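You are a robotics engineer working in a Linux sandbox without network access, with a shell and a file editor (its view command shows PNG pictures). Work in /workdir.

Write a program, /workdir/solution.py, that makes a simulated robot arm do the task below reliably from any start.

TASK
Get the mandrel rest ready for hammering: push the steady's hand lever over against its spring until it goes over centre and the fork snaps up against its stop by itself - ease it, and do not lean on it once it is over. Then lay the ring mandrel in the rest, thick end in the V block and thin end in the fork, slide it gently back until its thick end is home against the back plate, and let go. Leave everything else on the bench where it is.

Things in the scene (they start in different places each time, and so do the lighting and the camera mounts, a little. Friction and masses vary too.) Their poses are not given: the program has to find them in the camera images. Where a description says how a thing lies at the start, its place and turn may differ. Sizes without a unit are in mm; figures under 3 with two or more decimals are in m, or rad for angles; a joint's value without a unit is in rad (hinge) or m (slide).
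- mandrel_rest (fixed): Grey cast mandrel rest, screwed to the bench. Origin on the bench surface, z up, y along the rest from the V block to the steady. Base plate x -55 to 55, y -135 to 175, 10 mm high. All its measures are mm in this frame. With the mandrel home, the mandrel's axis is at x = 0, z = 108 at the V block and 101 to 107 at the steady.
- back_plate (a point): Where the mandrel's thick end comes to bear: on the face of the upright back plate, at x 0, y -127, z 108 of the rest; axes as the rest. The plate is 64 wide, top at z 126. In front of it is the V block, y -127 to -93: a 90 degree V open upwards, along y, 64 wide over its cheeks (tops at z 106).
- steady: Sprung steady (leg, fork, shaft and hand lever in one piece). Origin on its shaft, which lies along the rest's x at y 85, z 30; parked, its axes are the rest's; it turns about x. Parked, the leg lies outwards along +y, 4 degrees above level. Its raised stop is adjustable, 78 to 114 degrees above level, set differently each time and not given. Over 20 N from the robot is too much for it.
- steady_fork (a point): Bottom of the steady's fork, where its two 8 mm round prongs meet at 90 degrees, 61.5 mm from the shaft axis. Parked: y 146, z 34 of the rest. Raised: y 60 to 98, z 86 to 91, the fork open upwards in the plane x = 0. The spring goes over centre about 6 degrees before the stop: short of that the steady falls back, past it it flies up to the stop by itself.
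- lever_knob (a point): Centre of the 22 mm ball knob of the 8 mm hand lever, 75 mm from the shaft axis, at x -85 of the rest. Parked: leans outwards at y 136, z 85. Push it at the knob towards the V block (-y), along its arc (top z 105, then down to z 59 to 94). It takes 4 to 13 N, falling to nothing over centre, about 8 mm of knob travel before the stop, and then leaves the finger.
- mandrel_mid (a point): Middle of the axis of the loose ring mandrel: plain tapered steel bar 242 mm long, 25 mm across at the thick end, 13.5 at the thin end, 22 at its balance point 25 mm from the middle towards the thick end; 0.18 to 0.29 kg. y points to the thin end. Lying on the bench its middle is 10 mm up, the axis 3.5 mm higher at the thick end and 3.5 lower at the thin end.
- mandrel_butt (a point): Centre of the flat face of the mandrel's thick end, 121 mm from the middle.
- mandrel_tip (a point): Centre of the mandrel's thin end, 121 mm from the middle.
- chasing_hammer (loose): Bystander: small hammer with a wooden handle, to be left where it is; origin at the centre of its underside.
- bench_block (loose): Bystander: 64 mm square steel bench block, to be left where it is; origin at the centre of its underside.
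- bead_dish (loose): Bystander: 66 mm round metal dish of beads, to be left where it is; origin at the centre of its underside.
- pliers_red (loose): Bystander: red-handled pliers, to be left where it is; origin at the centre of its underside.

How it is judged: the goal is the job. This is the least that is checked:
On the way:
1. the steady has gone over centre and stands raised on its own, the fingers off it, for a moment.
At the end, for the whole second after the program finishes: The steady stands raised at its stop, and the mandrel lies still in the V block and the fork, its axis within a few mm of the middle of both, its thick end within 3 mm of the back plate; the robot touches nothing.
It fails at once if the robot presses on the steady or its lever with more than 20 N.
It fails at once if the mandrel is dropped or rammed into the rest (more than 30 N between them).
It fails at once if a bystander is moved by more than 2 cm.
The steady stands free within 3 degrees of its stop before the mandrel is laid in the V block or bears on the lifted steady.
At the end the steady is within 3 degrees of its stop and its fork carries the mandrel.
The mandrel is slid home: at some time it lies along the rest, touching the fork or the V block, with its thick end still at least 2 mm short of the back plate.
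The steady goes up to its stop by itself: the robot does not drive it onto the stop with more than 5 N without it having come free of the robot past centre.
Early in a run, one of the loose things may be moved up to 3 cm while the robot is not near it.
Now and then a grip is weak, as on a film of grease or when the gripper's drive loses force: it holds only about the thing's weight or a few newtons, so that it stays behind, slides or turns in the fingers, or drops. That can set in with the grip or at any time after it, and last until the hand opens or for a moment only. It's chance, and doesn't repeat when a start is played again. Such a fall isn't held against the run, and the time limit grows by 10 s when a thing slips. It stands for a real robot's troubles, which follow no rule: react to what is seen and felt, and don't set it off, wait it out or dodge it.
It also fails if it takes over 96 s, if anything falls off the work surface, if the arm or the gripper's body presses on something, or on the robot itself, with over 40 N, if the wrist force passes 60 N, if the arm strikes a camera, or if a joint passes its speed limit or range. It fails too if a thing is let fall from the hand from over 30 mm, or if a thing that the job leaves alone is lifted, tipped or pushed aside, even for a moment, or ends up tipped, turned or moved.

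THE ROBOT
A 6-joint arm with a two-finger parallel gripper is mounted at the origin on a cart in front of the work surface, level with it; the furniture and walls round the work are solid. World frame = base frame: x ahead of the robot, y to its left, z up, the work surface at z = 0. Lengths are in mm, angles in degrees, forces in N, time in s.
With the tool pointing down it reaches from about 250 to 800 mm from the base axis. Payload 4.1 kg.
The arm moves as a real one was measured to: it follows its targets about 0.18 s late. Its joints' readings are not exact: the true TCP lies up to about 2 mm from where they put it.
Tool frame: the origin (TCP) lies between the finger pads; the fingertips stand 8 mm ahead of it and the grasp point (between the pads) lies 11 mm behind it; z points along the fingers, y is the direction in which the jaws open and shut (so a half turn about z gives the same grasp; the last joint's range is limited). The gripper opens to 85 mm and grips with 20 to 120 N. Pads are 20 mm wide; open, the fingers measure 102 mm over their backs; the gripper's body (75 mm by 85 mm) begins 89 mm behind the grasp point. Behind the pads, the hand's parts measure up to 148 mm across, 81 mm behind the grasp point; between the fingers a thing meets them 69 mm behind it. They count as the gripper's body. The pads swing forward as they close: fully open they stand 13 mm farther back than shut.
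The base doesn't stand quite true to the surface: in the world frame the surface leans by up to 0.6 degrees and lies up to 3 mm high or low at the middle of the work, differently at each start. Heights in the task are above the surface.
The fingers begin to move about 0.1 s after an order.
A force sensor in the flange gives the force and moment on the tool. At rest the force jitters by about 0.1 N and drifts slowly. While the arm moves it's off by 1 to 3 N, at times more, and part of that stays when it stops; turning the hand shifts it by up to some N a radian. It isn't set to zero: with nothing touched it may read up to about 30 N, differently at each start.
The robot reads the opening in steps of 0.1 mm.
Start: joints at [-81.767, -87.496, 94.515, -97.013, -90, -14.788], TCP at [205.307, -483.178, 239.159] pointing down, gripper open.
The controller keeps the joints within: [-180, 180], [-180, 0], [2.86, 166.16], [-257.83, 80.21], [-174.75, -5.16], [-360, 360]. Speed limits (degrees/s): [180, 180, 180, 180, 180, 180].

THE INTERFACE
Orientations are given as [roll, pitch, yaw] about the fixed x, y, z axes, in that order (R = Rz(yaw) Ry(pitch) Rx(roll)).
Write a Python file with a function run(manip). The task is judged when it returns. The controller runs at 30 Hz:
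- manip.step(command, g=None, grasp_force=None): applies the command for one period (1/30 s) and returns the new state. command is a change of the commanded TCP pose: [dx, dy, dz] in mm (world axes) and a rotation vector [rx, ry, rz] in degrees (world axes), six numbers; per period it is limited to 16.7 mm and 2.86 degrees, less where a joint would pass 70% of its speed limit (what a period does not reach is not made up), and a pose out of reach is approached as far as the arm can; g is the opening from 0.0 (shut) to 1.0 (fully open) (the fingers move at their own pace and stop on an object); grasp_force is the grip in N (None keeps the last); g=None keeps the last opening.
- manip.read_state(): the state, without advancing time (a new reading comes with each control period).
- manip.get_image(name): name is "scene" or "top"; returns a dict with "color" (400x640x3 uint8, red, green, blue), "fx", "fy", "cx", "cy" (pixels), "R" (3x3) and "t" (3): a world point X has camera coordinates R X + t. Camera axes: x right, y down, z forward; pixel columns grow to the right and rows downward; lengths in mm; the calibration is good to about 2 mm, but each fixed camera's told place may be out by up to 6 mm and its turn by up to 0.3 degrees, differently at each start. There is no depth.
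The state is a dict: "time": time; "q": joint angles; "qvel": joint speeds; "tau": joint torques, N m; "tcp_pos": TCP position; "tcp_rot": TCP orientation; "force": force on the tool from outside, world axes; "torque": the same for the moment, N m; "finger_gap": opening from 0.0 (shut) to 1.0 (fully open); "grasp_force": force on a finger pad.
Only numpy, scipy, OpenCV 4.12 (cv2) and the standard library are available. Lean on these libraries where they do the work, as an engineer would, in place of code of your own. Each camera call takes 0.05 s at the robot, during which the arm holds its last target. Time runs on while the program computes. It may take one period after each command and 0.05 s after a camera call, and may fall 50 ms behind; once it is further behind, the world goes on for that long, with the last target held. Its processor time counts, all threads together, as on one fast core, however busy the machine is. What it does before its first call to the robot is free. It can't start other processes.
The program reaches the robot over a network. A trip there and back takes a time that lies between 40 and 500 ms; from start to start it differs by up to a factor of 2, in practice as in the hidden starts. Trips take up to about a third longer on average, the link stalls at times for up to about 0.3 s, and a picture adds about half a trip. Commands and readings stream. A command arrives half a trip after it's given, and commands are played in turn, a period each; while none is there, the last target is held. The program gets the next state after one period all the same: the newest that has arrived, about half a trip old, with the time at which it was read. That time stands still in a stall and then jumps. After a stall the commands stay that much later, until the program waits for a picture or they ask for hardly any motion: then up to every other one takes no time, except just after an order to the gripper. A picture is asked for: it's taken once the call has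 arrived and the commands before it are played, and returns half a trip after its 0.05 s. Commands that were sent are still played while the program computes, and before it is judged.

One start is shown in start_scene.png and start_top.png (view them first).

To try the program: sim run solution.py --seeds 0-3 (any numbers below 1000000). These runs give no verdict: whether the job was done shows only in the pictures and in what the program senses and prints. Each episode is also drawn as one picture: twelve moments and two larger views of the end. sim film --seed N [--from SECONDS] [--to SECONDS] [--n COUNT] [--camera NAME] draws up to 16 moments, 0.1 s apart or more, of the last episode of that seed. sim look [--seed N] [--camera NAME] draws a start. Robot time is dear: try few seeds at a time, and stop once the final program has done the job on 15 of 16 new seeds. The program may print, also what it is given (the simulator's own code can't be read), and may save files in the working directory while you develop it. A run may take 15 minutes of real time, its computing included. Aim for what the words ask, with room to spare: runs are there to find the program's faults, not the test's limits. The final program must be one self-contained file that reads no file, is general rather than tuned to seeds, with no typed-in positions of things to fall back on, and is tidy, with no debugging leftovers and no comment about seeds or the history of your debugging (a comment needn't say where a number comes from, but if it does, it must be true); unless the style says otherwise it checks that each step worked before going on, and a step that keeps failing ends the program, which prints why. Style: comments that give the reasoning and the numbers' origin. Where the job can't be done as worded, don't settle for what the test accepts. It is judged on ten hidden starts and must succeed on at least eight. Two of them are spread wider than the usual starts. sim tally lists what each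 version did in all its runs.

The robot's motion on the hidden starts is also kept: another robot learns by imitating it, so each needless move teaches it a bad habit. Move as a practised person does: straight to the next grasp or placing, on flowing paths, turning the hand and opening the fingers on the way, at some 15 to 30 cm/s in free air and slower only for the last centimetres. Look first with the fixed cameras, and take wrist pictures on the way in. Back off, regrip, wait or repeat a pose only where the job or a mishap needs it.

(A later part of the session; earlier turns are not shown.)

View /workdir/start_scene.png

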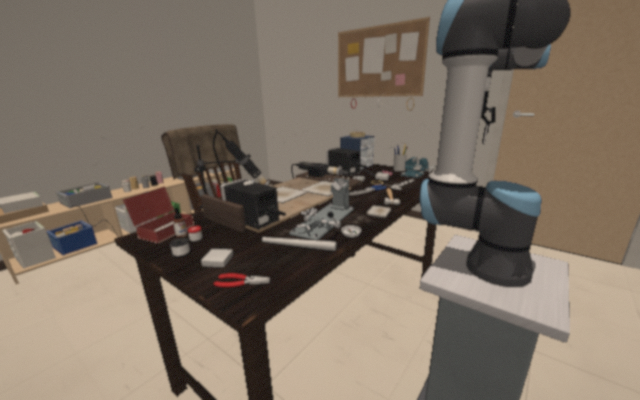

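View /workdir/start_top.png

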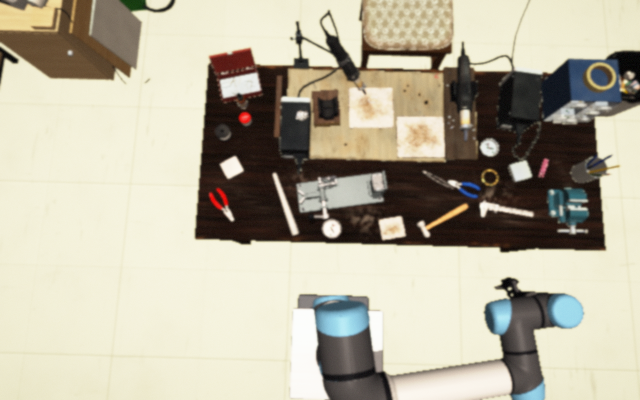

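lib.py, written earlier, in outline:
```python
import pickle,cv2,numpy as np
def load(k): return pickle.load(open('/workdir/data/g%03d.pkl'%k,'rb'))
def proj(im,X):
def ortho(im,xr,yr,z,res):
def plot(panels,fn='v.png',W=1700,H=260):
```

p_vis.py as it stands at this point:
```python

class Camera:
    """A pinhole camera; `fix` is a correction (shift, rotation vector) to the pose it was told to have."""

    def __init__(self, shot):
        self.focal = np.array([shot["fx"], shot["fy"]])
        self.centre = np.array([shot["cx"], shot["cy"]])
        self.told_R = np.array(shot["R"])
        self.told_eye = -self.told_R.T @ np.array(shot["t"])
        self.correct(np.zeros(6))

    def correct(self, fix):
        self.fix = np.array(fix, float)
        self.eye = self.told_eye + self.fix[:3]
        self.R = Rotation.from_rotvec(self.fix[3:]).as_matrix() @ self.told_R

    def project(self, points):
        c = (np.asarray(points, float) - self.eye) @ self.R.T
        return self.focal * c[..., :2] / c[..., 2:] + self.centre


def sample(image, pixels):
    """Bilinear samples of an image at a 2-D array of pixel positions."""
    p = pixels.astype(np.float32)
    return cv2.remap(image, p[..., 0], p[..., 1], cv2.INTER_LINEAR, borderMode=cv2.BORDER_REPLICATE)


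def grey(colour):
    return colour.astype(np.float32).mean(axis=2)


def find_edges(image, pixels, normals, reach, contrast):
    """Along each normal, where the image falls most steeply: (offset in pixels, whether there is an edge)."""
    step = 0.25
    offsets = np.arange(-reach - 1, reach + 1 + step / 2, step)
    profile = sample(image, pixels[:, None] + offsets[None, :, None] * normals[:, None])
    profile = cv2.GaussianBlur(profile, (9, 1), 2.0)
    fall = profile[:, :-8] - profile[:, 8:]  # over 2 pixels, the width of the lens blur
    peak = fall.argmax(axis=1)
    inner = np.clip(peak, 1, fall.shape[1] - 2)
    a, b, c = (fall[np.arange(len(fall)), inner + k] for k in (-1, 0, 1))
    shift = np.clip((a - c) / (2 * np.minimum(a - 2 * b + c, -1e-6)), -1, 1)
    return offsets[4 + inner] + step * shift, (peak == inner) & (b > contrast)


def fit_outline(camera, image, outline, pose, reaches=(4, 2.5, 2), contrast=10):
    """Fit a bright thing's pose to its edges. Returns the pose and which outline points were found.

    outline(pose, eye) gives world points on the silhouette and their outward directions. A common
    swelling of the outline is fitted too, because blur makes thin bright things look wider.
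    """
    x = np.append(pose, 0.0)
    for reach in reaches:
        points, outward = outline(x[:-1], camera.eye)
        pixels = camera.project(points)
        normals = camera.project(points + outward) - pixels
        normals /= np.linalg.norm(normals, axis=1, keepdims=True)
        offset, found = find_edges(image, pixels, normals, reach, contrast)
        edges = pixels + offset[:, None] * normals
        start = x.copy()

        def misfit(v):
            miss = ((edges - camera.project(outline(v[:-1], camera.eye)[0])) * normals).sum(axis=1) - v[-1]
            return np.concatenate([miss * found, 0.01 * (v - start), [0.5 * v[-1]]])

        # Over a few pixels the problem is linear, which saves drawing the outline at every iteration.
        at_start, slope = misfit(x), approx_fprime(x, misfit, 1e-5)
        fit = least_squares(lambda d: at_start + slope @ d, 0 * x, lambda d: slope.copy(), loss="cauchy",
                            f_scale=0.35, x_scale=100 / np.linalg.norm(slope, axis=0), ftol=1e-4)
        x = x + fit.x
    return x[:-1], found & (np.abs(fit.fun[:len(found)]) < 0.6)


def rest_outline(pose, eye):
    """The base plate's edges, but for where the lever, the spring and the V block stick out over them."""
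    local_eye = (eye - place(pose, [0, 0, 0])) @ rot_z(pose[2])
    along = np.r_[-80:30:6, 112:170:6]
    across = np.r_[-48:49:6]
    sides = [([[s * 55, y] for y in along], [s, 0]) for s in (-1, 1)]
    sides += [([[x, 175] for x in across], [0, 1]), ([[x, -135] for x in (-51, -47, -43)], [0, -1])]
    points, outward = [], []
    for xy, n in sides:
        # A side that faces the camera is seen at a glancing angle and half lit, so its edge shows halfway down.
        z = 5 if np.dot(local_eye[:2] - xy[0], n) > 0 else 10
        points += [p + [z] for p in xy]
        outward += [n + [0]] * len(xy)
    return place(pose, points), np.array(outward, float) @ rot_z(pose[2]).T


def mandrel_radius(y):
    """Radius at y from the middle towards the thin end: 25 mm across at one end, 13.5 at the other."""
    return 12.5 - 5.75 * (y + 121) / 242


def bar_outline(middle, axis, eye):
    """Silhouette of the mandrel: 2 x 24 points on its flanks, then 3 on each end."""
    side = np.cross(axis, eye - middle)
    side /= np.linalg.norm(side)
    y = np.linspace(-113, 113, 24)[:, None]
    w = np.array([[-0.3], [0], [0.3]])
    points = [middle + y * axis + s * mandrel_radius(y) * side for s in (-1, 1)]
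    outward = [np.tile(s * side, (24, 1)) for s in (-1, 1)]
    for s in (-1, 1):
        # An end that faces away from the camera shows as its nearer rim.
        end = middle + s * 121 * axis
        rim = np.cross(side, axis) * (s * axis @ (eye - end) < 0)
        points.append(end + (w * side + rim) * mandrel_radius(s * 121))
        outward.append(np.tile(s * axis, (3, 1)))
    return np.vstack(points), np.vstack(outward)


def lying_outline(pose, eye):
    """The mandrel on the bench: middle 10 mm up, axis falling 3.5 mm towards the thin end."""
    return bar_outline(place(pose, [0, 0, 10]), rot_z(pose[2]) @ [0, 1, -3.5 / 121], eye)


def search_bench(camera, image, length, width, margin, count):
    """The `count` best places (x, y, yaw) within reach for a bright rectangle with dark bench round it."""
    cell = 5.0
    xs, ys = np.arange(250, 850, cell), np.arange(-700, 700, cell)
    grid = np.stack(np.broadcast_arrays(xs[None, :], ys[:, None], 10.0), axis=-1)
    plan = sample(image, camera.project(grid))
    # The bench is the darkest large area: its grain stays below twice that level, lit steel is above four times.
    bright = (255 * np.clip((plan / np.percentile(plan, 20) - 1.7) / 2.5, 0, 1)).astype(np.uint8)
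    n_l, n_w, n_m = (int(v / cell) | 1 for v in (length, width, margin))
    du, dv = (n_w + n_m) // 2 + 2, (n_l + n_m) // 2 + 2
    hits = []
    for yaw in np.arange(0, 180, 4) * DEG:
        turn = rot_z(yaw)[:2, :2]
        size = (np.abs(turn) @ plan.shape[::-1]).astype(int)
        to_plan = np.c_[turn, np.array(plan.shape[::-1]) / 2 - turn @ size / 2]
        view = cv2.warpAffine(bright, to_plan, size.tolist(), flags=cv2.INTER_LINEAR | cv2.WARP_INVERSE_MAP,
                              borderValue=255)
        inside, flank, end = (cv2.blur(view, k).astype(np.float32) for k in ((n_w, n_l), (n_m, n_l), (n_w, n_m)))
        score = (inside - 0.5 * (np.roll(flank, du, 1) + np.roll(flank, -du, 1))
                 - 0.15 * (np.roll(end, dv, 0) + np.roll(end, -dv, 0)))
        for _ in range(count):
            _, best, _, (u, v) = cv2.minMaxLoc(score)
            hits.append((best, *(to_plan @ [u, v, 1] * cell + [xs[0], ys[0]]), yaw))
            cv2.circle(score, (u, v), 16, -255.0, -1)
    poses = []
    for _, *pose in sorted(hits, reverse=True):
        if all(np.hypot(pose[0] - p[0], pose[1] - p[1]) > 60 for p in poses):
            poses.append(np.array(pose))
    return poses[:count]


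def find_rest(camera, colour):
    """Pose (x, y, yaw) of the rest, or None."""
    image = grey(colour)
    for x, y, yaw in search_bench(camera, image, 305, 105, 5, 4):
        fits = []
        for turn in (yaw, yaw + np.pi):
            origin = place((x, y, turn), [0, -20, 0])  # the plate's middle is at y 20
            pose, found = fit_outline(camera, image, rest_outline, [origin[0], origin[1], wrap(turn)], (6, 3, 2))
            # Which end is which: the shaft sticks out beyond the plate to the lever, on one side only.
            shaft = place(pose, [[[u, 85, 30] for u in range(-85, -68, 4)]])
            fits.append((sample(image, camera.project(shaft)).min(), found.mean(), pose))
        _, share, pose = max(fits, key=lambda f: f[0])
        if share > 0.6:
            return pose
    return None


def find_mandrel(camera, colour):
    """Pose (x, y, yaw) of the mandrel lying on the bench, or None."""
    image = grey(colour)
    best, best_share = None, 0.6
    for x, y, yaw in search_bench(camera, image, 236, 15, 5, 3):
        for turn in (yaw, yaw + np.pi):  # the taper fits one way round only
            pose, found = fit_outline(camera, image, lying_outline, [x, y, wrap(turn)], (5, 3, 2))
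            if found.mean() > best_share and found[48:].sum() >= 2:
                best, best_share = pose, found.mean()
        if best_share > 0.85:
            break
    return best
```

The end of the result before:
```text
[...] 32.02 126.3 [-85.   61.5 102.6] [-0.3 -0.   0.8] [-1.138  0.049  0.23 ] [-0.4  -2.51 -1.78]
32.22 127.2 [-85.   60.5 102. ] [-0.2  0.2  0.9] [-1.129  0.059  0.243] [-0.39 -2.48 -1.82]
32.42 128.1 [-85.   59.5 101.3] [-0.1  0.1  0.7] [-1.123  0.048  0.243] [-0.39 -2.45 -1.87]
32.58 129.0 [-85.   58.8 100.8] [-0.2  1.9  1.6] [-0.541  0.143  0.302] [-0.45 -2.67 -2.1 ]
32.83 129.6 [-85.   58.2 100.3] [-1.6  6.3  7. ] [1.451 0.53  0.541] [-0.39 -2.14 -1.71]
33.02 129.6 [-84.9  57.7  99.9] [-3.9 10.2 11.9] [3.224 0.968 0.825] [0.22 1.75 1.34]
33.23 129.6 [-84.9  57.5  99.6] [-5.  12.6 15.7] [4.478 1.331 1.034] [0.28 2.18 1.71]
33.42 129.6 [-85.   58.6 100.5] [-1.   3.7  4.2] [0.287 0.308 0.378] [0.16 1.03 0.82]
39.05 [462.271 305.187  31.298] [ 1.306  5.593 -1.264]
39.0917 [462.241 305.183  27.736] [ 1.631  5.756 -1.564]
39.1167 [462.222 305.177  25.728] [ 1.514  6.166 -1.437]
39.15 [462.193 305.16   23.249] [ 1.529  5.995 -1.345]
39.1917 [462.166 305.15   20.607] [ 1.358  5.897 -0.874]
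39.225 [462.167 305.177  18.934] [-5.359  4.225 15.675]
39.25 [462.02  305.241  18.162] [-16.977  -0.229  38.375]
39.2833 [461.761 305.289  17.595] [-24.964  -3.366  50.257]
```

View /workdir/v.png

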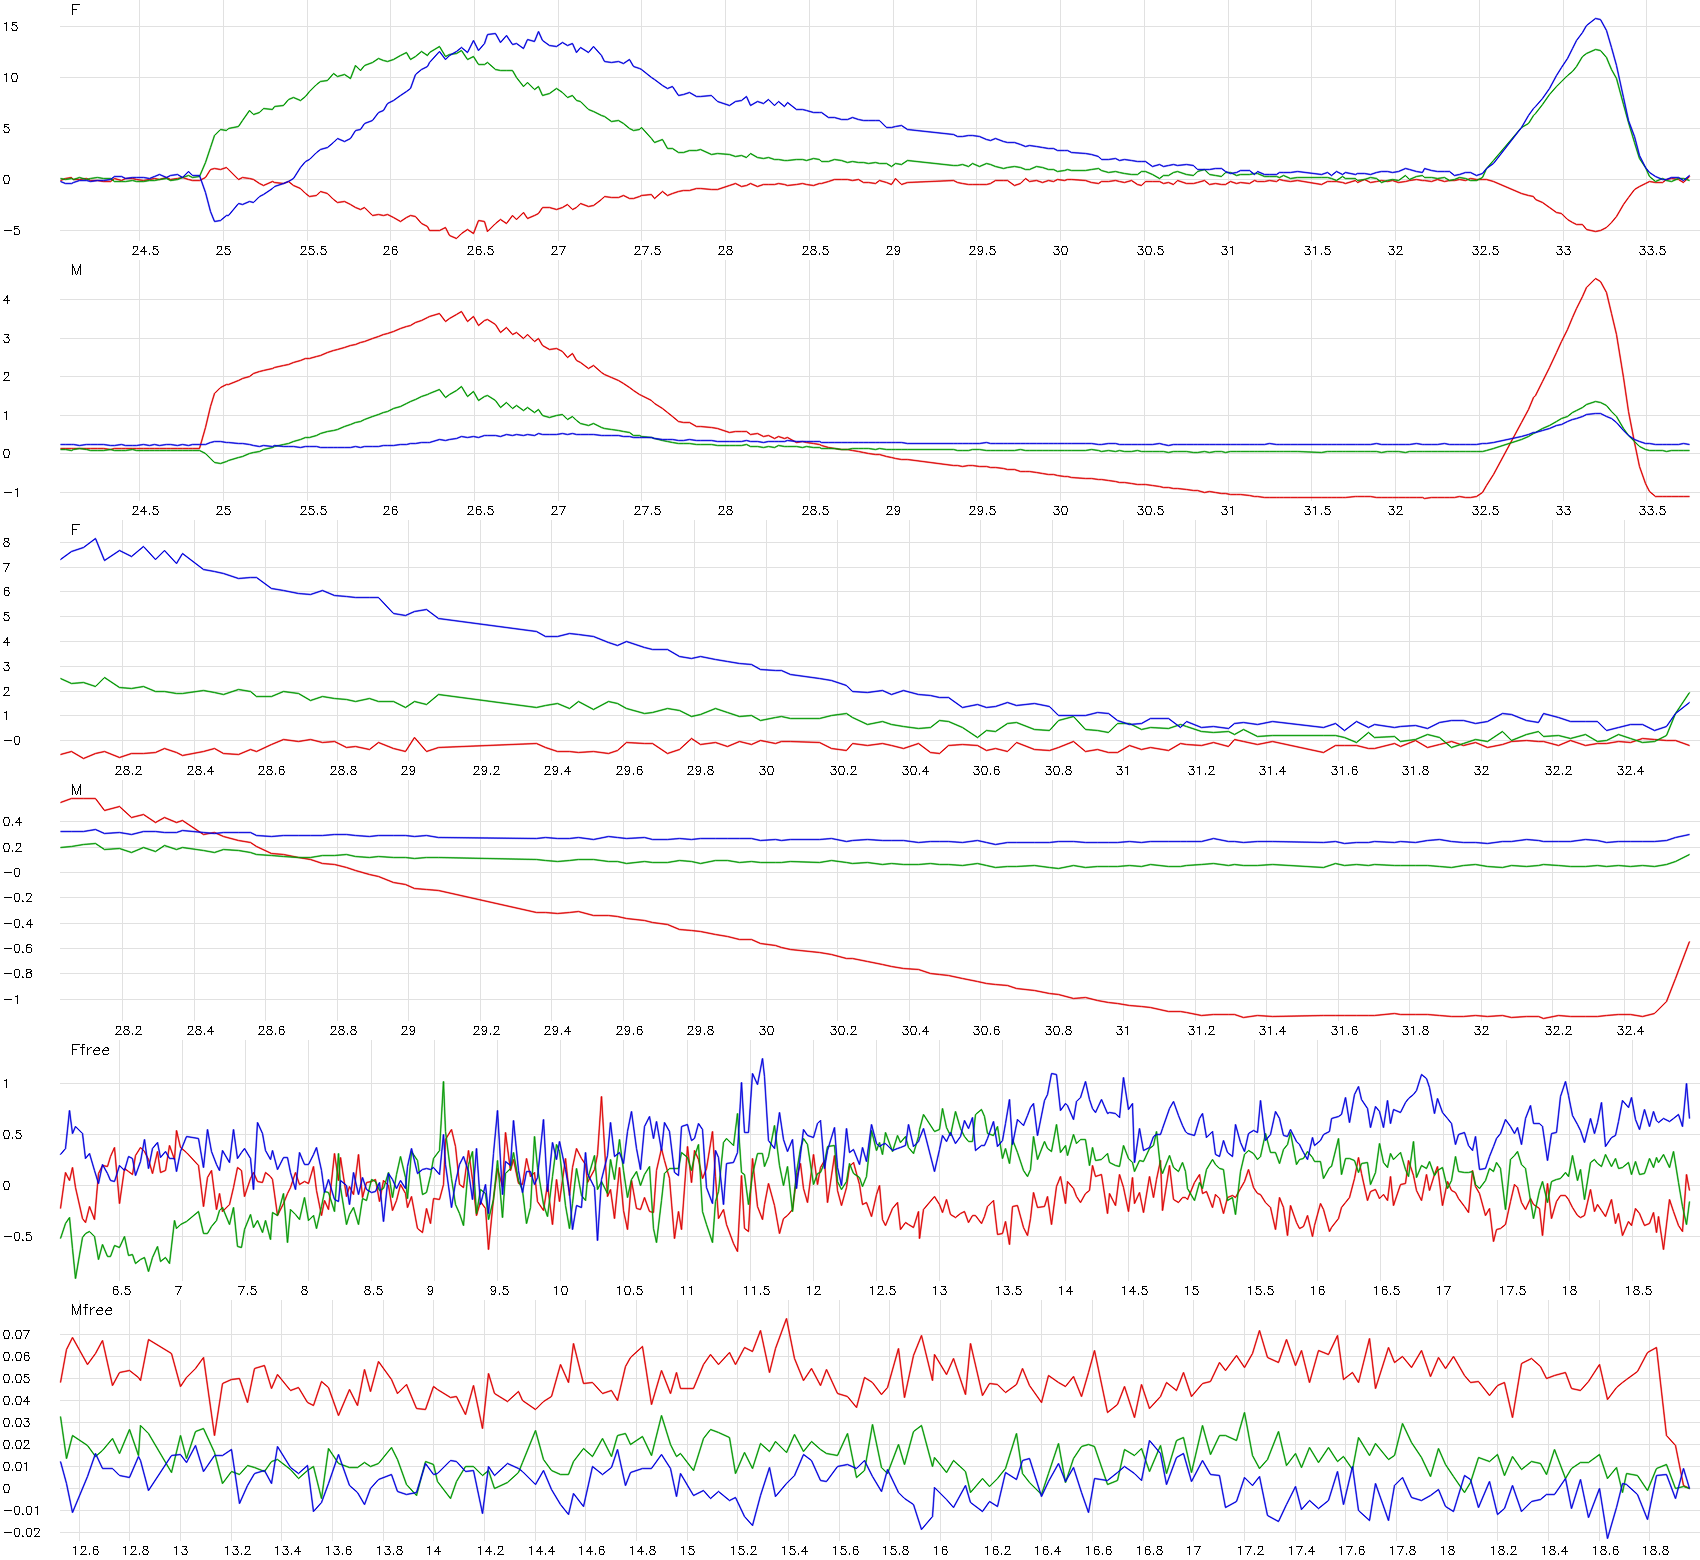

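```bash
cd /workdir; python3 - <<'E'
from lib import *
rest,man,log,pics=pickle.load(open('data/e1.pkl','rb'))
rows=[]
for tag,st,top,sc in pics[1:]:
    rows.append(np.hstack([cv2.resize(x,None,fx=2.6,fy=2.6,interpolation=cv2.INTER_CUBIC) for x in (top['color'][130:290,180:440],)]+[cv2.resize(sc['color'][40:300,180:440],(416,416),interpolation=cv2.INTER_CUBIC)]))
cv2.imwrite('v.png',np.hstack([np.vstack(rows[:2]),np.vstack(rows[2:])])[...,::-1])
E
```

View /workdir/v.png

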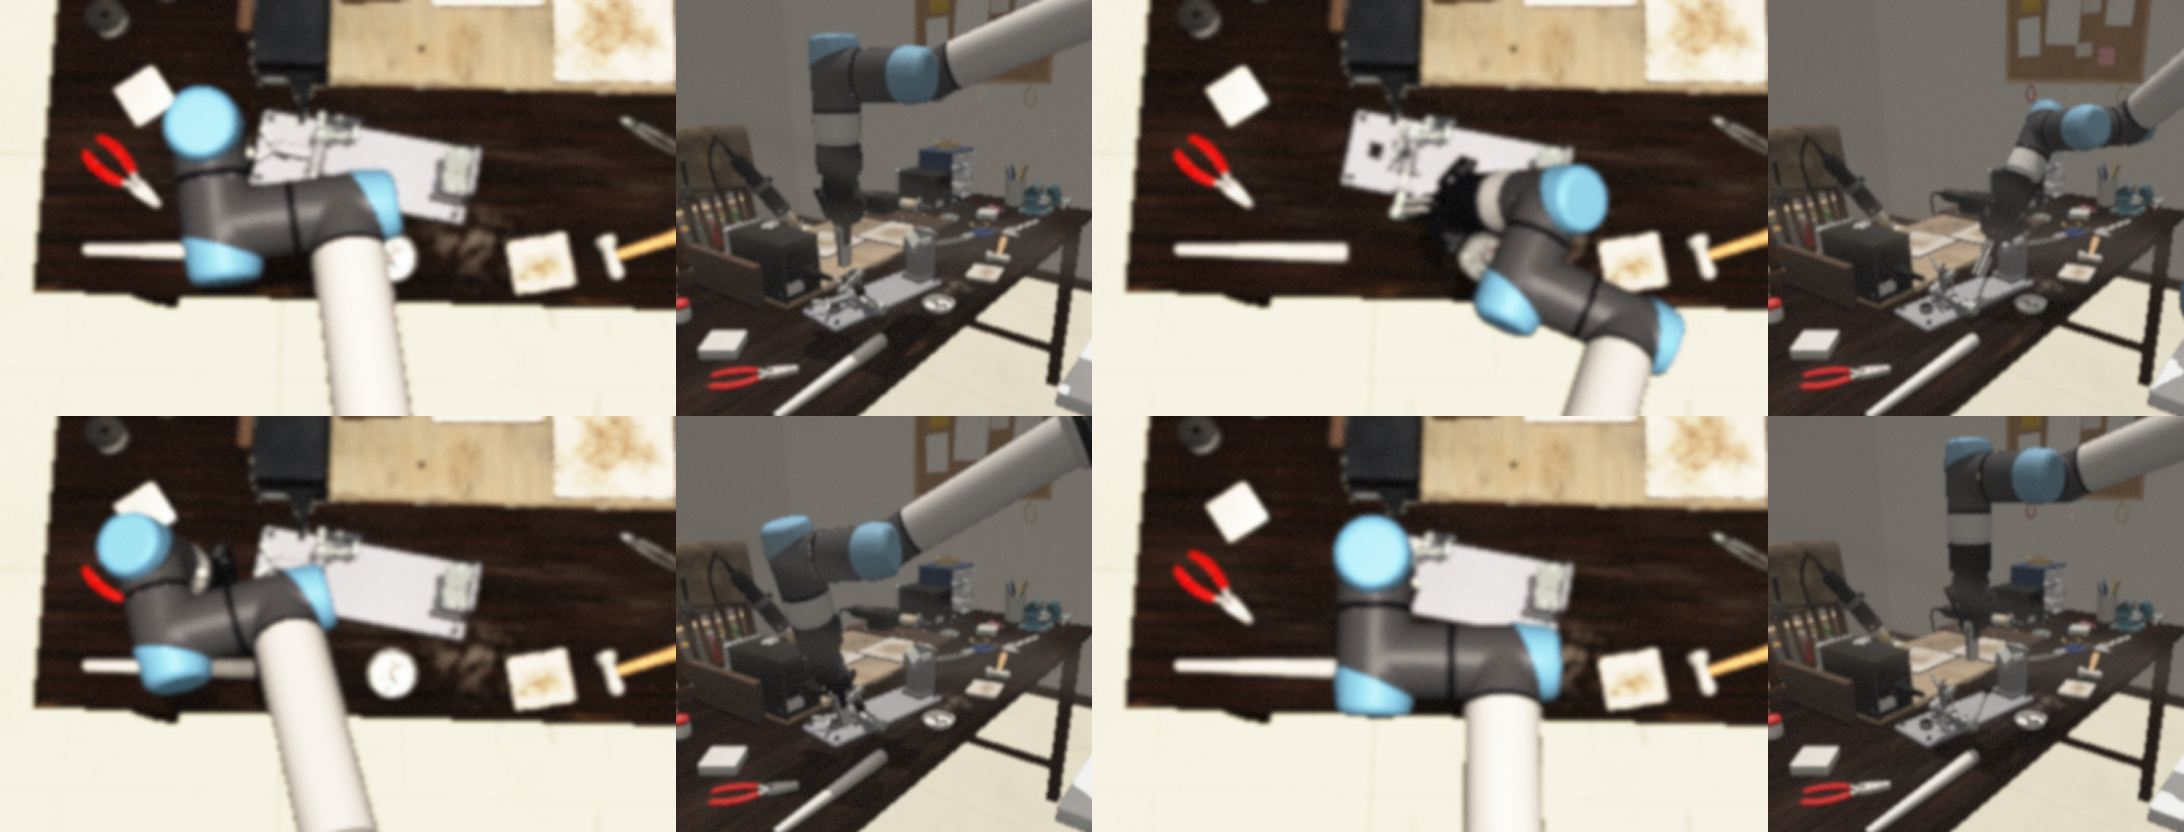

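```bash
cd /workdir; cat > capfit.py <<'E'
from lib import *
import glob,sys
exec(open('p_head.py').read()+open('p_vis.py').read())
np.set_printoptions(precision=2,suppress=True,linewidth=200)
def frames(st,L):
    R=Rotation.from_euler('xyz',st['tcp_rot'],degrees=True).as_matrix(); z6=R[:,2]; q1=st['q'][0]*DEG
    z4=np.array([np.sin(q1),-np.cos(q1),0]); z5=np.cross(z4,z6); z5/=np.linalg.norm(z5)
    if z5[:2]@[np.cos(q1),np.sin(q1)]<0: z5=-z5
    W2=st['tcp_pos']-L*z6; W1=W2-100*z5
    return [(W2,-z6,-z5),(W1,-z5,z4)]
A=np.arange(48)*2*np.pi/48
def cap(sh,k,fr):
    o,a,b=fr; c=np.cross(a,b); P=[]
    for r,h,s,b0 in sh[3:].reshape(-1,4):
        P.append(o+np.outer(b0+r*np.cos(A),b)+np.outer(r*np.sin(A),c)+np.outer(h+s*r*np.cos(A)+k*sh[1],a))
    return np.vstack(P)
def blue(c): return c[...,2].astype(np.float32)-c[...,0]
def measure(cam,img,P,reach):
    p=cam.project(P); h=p[cv2.convexHull(p.astype(np.float32),returnPoints=False)[:,0]]; h=np.vstack([h,h[:1]])
    d=np.r_[0,np.cumsum(np.linalg.norm(np.diff(h,axis=0),axis=1))]; u=np.arange(32)/32*d[-1]; i=np.searchsorted(d,u,'right')-1
    e=h[i+1]-h[i]; px=h[i]+e*((u-d[i])/(d[i+1]-d[i]))[:,None]; n=np.c_[e[:,1],-e[:,0]]; n/=np.linalg.norm(n,axis=1)[:,None]
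    n*=np.sign(((px-p.mean(0))*n).sum(1))[:,None]
    off,ok=find_edges(img,px,n,reach,8); return (px+off[:,None]*n)[ok],n[ok]
eps=[[(load(k)['s'],load(k)['top'][0],None)] for k in range(27) if k!=12]
eps.append([(st,t,s if i else None) for i,(_,st,t,s) in enumerate(pickle.load(open('data/e1.pkl','rb'))[3])])
for f in sorted(glob.glob('data/r*.pkl')):
    eps.append([(st,t,s if i else None) for i,(_,st,t,s) in enumerate(pickle.load(open(f,'rb'))['pics'])])
cams=[];obs=[]
for e in eps:
    for j in (1,2):
        ims=[(x[0],x[j]) for x in e if x[j] is not None]
        if not ims: continue
        cams.append(Camera(ims[0][1]))
        for st,im in ims:
            for k in (0,1):
                fr=frames(st,375)[k]; v=cams[-1].eye-fr[0]
                if fr[1]@v/np.linalg.norm(v)>-0.12: obs.append([len(cams)-1,st,im,k,j])
import os
sh=np.load('data/cap.npy') if os.path.exists('data/cap.npy') else np.array([375,0,0, 39,30,.3,0, 37,52,.15,0, 32,57,.15,0.])
sh0=sh.copy(); ns=len(sh); sig=np.r_[[3.]*3,[.15*DEG]*3]; shs=np.r_[10,10,1,[5,15,.3,3]*3]
x=np.r_[sh,np.zeros(6*len(cams))]
from scipy.sparse import lil_matrix
for reach in (7,5,3,2,2):
    M=[measure(cams[c],blue(im['color']),cap(x[:ns],k,frames(st,x[0])[k]),reach) for c,st,im,k,j in obs]
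    FR=[frames(st,0)[k]+(Rotation.from_euler('xyz',st['tcp_rot'],degrees=True).as_matrix()[:,2],) for c,st,im,k,j in obs]
    def parts(x):
        for i,c in enumerate(cams): c.correct(x[ns+6*i:ns+6*i+6]*sig)
        return [((e*n).sum(1)-(n@cams[c].project(cap(x[:ns],k,(f[0]-x[0]*f[3],f[1],f[2]))).T).max(1,initial=-1e9)) for (c,st,im,k,j),(e,n),f in zip(obs,M,FR)]
    def res(x): return np.r_[np.concatenate(parts(x))/0.5,x[ns:]*.5,(x[:ns]-sh0)/shs*.5]
    S=lil_matrix((len(res(x)),len(x))); r=0
    for o,(e,n) in zip(obs,M): S[r:r+len(e),:ns]=1; S[r:r+len(e),ns+6*o[0]:ns+6*o[0]+6]=1; r+=len(e)
    for i in range(len(x)-ns): S[r+i,ns+i]=1
    for i in range(ns): S[r+len(x)-ns+i,i]=1
    x=least_squares(res,x,jac_sparsity=S,loss='soft_l1',f_scale=.7,x_scale=np.r_[shs/5,np.ones(len(x)-ns)],max_nfev=15).x
    R=parts(x); print(reach,x[:ns],np.median(np.abs(np.concatenate(R))),np.concatenate(R).std())
np.save('data/cap.npy',x[:ns]); f=x[ns:].reshape(-1,6)*sig/np.r_[1,1,1,DEG,DEG,DEG]; print(f.mean(0),f.std(0)); print(f[26:40])
T=[]
for (c,st,im,k,j),(e,n),r in list(zip(obs,M,R))[::max(1,len(obs)//40)][-40:]:
    p=cams[c].project(cap(x[:ns],k,frames(st,x[0])[k])); o=p.mean(0).round().astype(int)-24
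    v=cv2.resize(cv2.getRectSubPix(im['color'],(48,48),tuple(map(float,o+23.5))),None,fx=5,fy=5,interpolation=cv2.INTER_CUBIC)
    cv2.polylines(v,[cv2.convexHull(((p-o+.5)*5-.5).round().astype(np.int32))],True,(255,0,0))
    for q in e: cv2.circle(v,tuple(map(int,((q-o+.5)*5-.5).round())),1,(0,255,0),-1)
    T.append(v)
T+=[T[0]*0]*(40-len(T)); cv2.imwrite('v.png',np.vstack([np.hstack(T[i:i+8]) for i in range(0,40,8)])[...,::-1])
E
time python3 capfit.py
```

View /workdir/v.png

```text
7 [337.99 -24.45   0.    23.9   40.51   0.42   9.68  28.4   69.36   0.32   3.71  28.77  68.91   0.08  -9.42] 0.8412703508904826 2.401672307476114
5 [322.25 -21.49   0.    26.09  39.48   0.46  10.15  26.94  62.72   0.42   3.    29.71  62.09   0.25 -10.77] 1.5590145622091143 2.4058262676189077
3 [309.72 -23.84   0.    29.27  43.11   0.48   9.11  28.81  51.38   0.75   2.71  27.76  60.32   0.12 -11.  ] 0.8567648171286919 1.4917035695916838
2 [305.03 -23.49   0.    31.89  43.26   0.5    7.62  31.11  48.24   0.7    2.41  26.13  58.21   0.09 -10.79] 0.4402026473670162 0.8771213390831506
2 [302.51 -22.03   0.    32.65  41.75   0.5    6.94  33.66  45.9    0.64   1.43  25.11  56.57   0.02  -9.5 ] 0.3960187860413953 0.7528451478449124
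[ 1.85 -0.29  1.52  0.   -0.06  0.07] [3.98 3.2  8.7  0.12 0.11 0.1 ]
[[  8.96   0.7    8.1    0.32  -0.18   0.05]
 [ 18.49   6.31 -40.77   0.13   0.28   0.32]]

real	0m18.668s
user	0m17.541s
sys	0m1.144s
```

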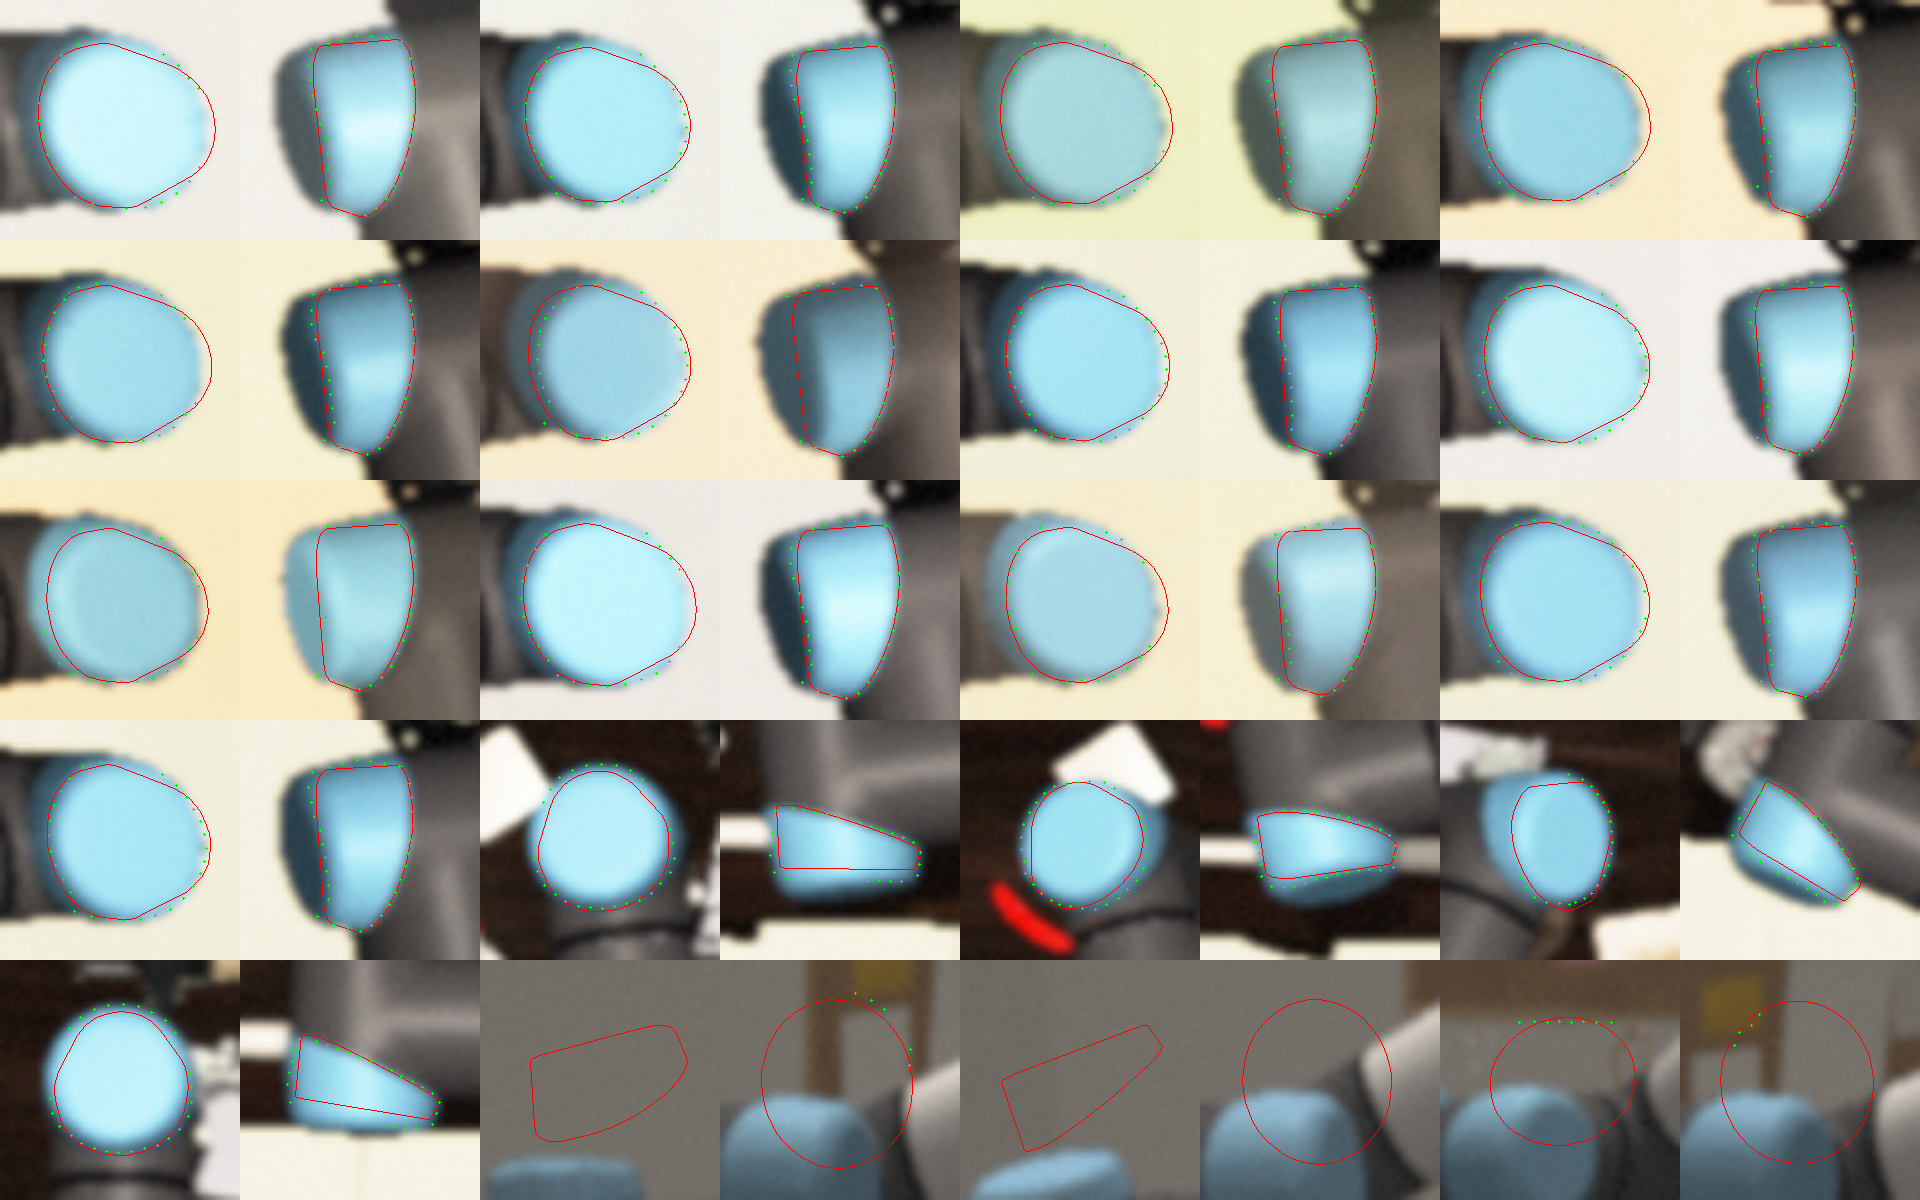

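```bash
cd /workdir; rm data/cap.npy; python3 - <<'E'
s=open('p_vis.py').read()
s=s.replace('''    profile = cv2.GaussianBlur(profile, (9, 1), 2.0)
''','''    if profile.ndim == 3:  # in colour: the fall from the colour inside to the colour outside
        change = profile[:, :3].mean(axis=1) - profile[:, -3:].mean(axis=1)
        profile = np.einsum("nkc,nc->nk", profile, change / (np.linalg.norm(change, axis=1, keepdims=True) + 1e-6))
    profile = cv2.GaussianBlur(profile, (9, 1), 2.0)
''')
open('p_vis.py','w').write(s)
s=open('capfit.py').read()
s=s.replace("return c[...,2].astype(np.float32)-c[...,0]","c=c.astype(np.float32); return 400*np.clip((c[...,2]-c[...,0])/(c[...,2]+c[...,0]+30),-.02,.14)")
s=s.replace("375,0,0, 39,30,.3,0, 37,52,.15,0, 32,57,.15,0.","300,0,0, 39,30,.4,0, 37,48,.1,0, 30,55,.1,0.").replace("frames(st,375)","frames(st,300)").replace("shs=np.r_[10,10","shs=np.r_[.01,10")
s=s.replace("for reach in (7,5,3,2,2):","for reach in (6,4,3,1.5,1.5,1.5):").replace("blue(im['color']),cap","blue(im['color']) if reach>2 else im['color'].astype(np.float32),cap").replace("max_nfev=15","max_nfev=30")
s=s.replace("np.save(","pickle.dump([c.fix for c in cams],open('data/fix.pkl','wb')); np.save(")
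open('capfit.py','w').write(s)
E
time python3 capfit.py
```

View /workdir/v.png

```text
6 [300.    -2.24   0.    37.01  22.22   0.38   1.62  35.14  49.89   0.04   1.53  29.97  54.64   0.01   2.79] 0.24555544253487938 0.9765081221376878
4 [300.    -1.91   0.    37.85  22.55   0.42   2.34  35.21  50.17   0.05   1.1   28.64  55.41  -0.02   4.37] 0.22729037359363247 0.5710528617239997
3 [300.    -2.13   0.    38.16  23.01   0.43   2.46  35.11  50.45   0.07   0.83  28.61  55.74  -0.01   3.6 ] 0.22246591226559786 0.5263262416420085
1.5 [300.    -1.76   0.    38.41  23.85   0.41   1.3   35.78  49.36   0.05   1.52  29.7   56.18   0.01   3.18] 0.1370865195762434 0.3239208936432092
1.5 [300.    -1.54   0.    38.55  23.59   0.4    0.65  35.96  49.45   0.05   1.95  30.31  55.93   0.02   1.89] 0.14361346821935683 0.3138724233704436
1.5 [300.    -1.42   0.    38.72  23.45   0.4    0.29  35.58  50.28   0.04   2.07  29.52  56.11   0.02   2.11] 0.13899545552732206 0.326597084669163
[ 0.4   0.07  1.32 -0.03 -0.04 -0.06] [2.28 2.03 3.16 0.1  0.1  0.13]
[[ 1.7  -3.11 -1.63  0.11 -0.04  0.22]
 [ 7.33 -3.12  1.9   0.3  -0.15 -0.07]]

real	0m37.321s
user	0m37.345s
sys	0m0.431s
```

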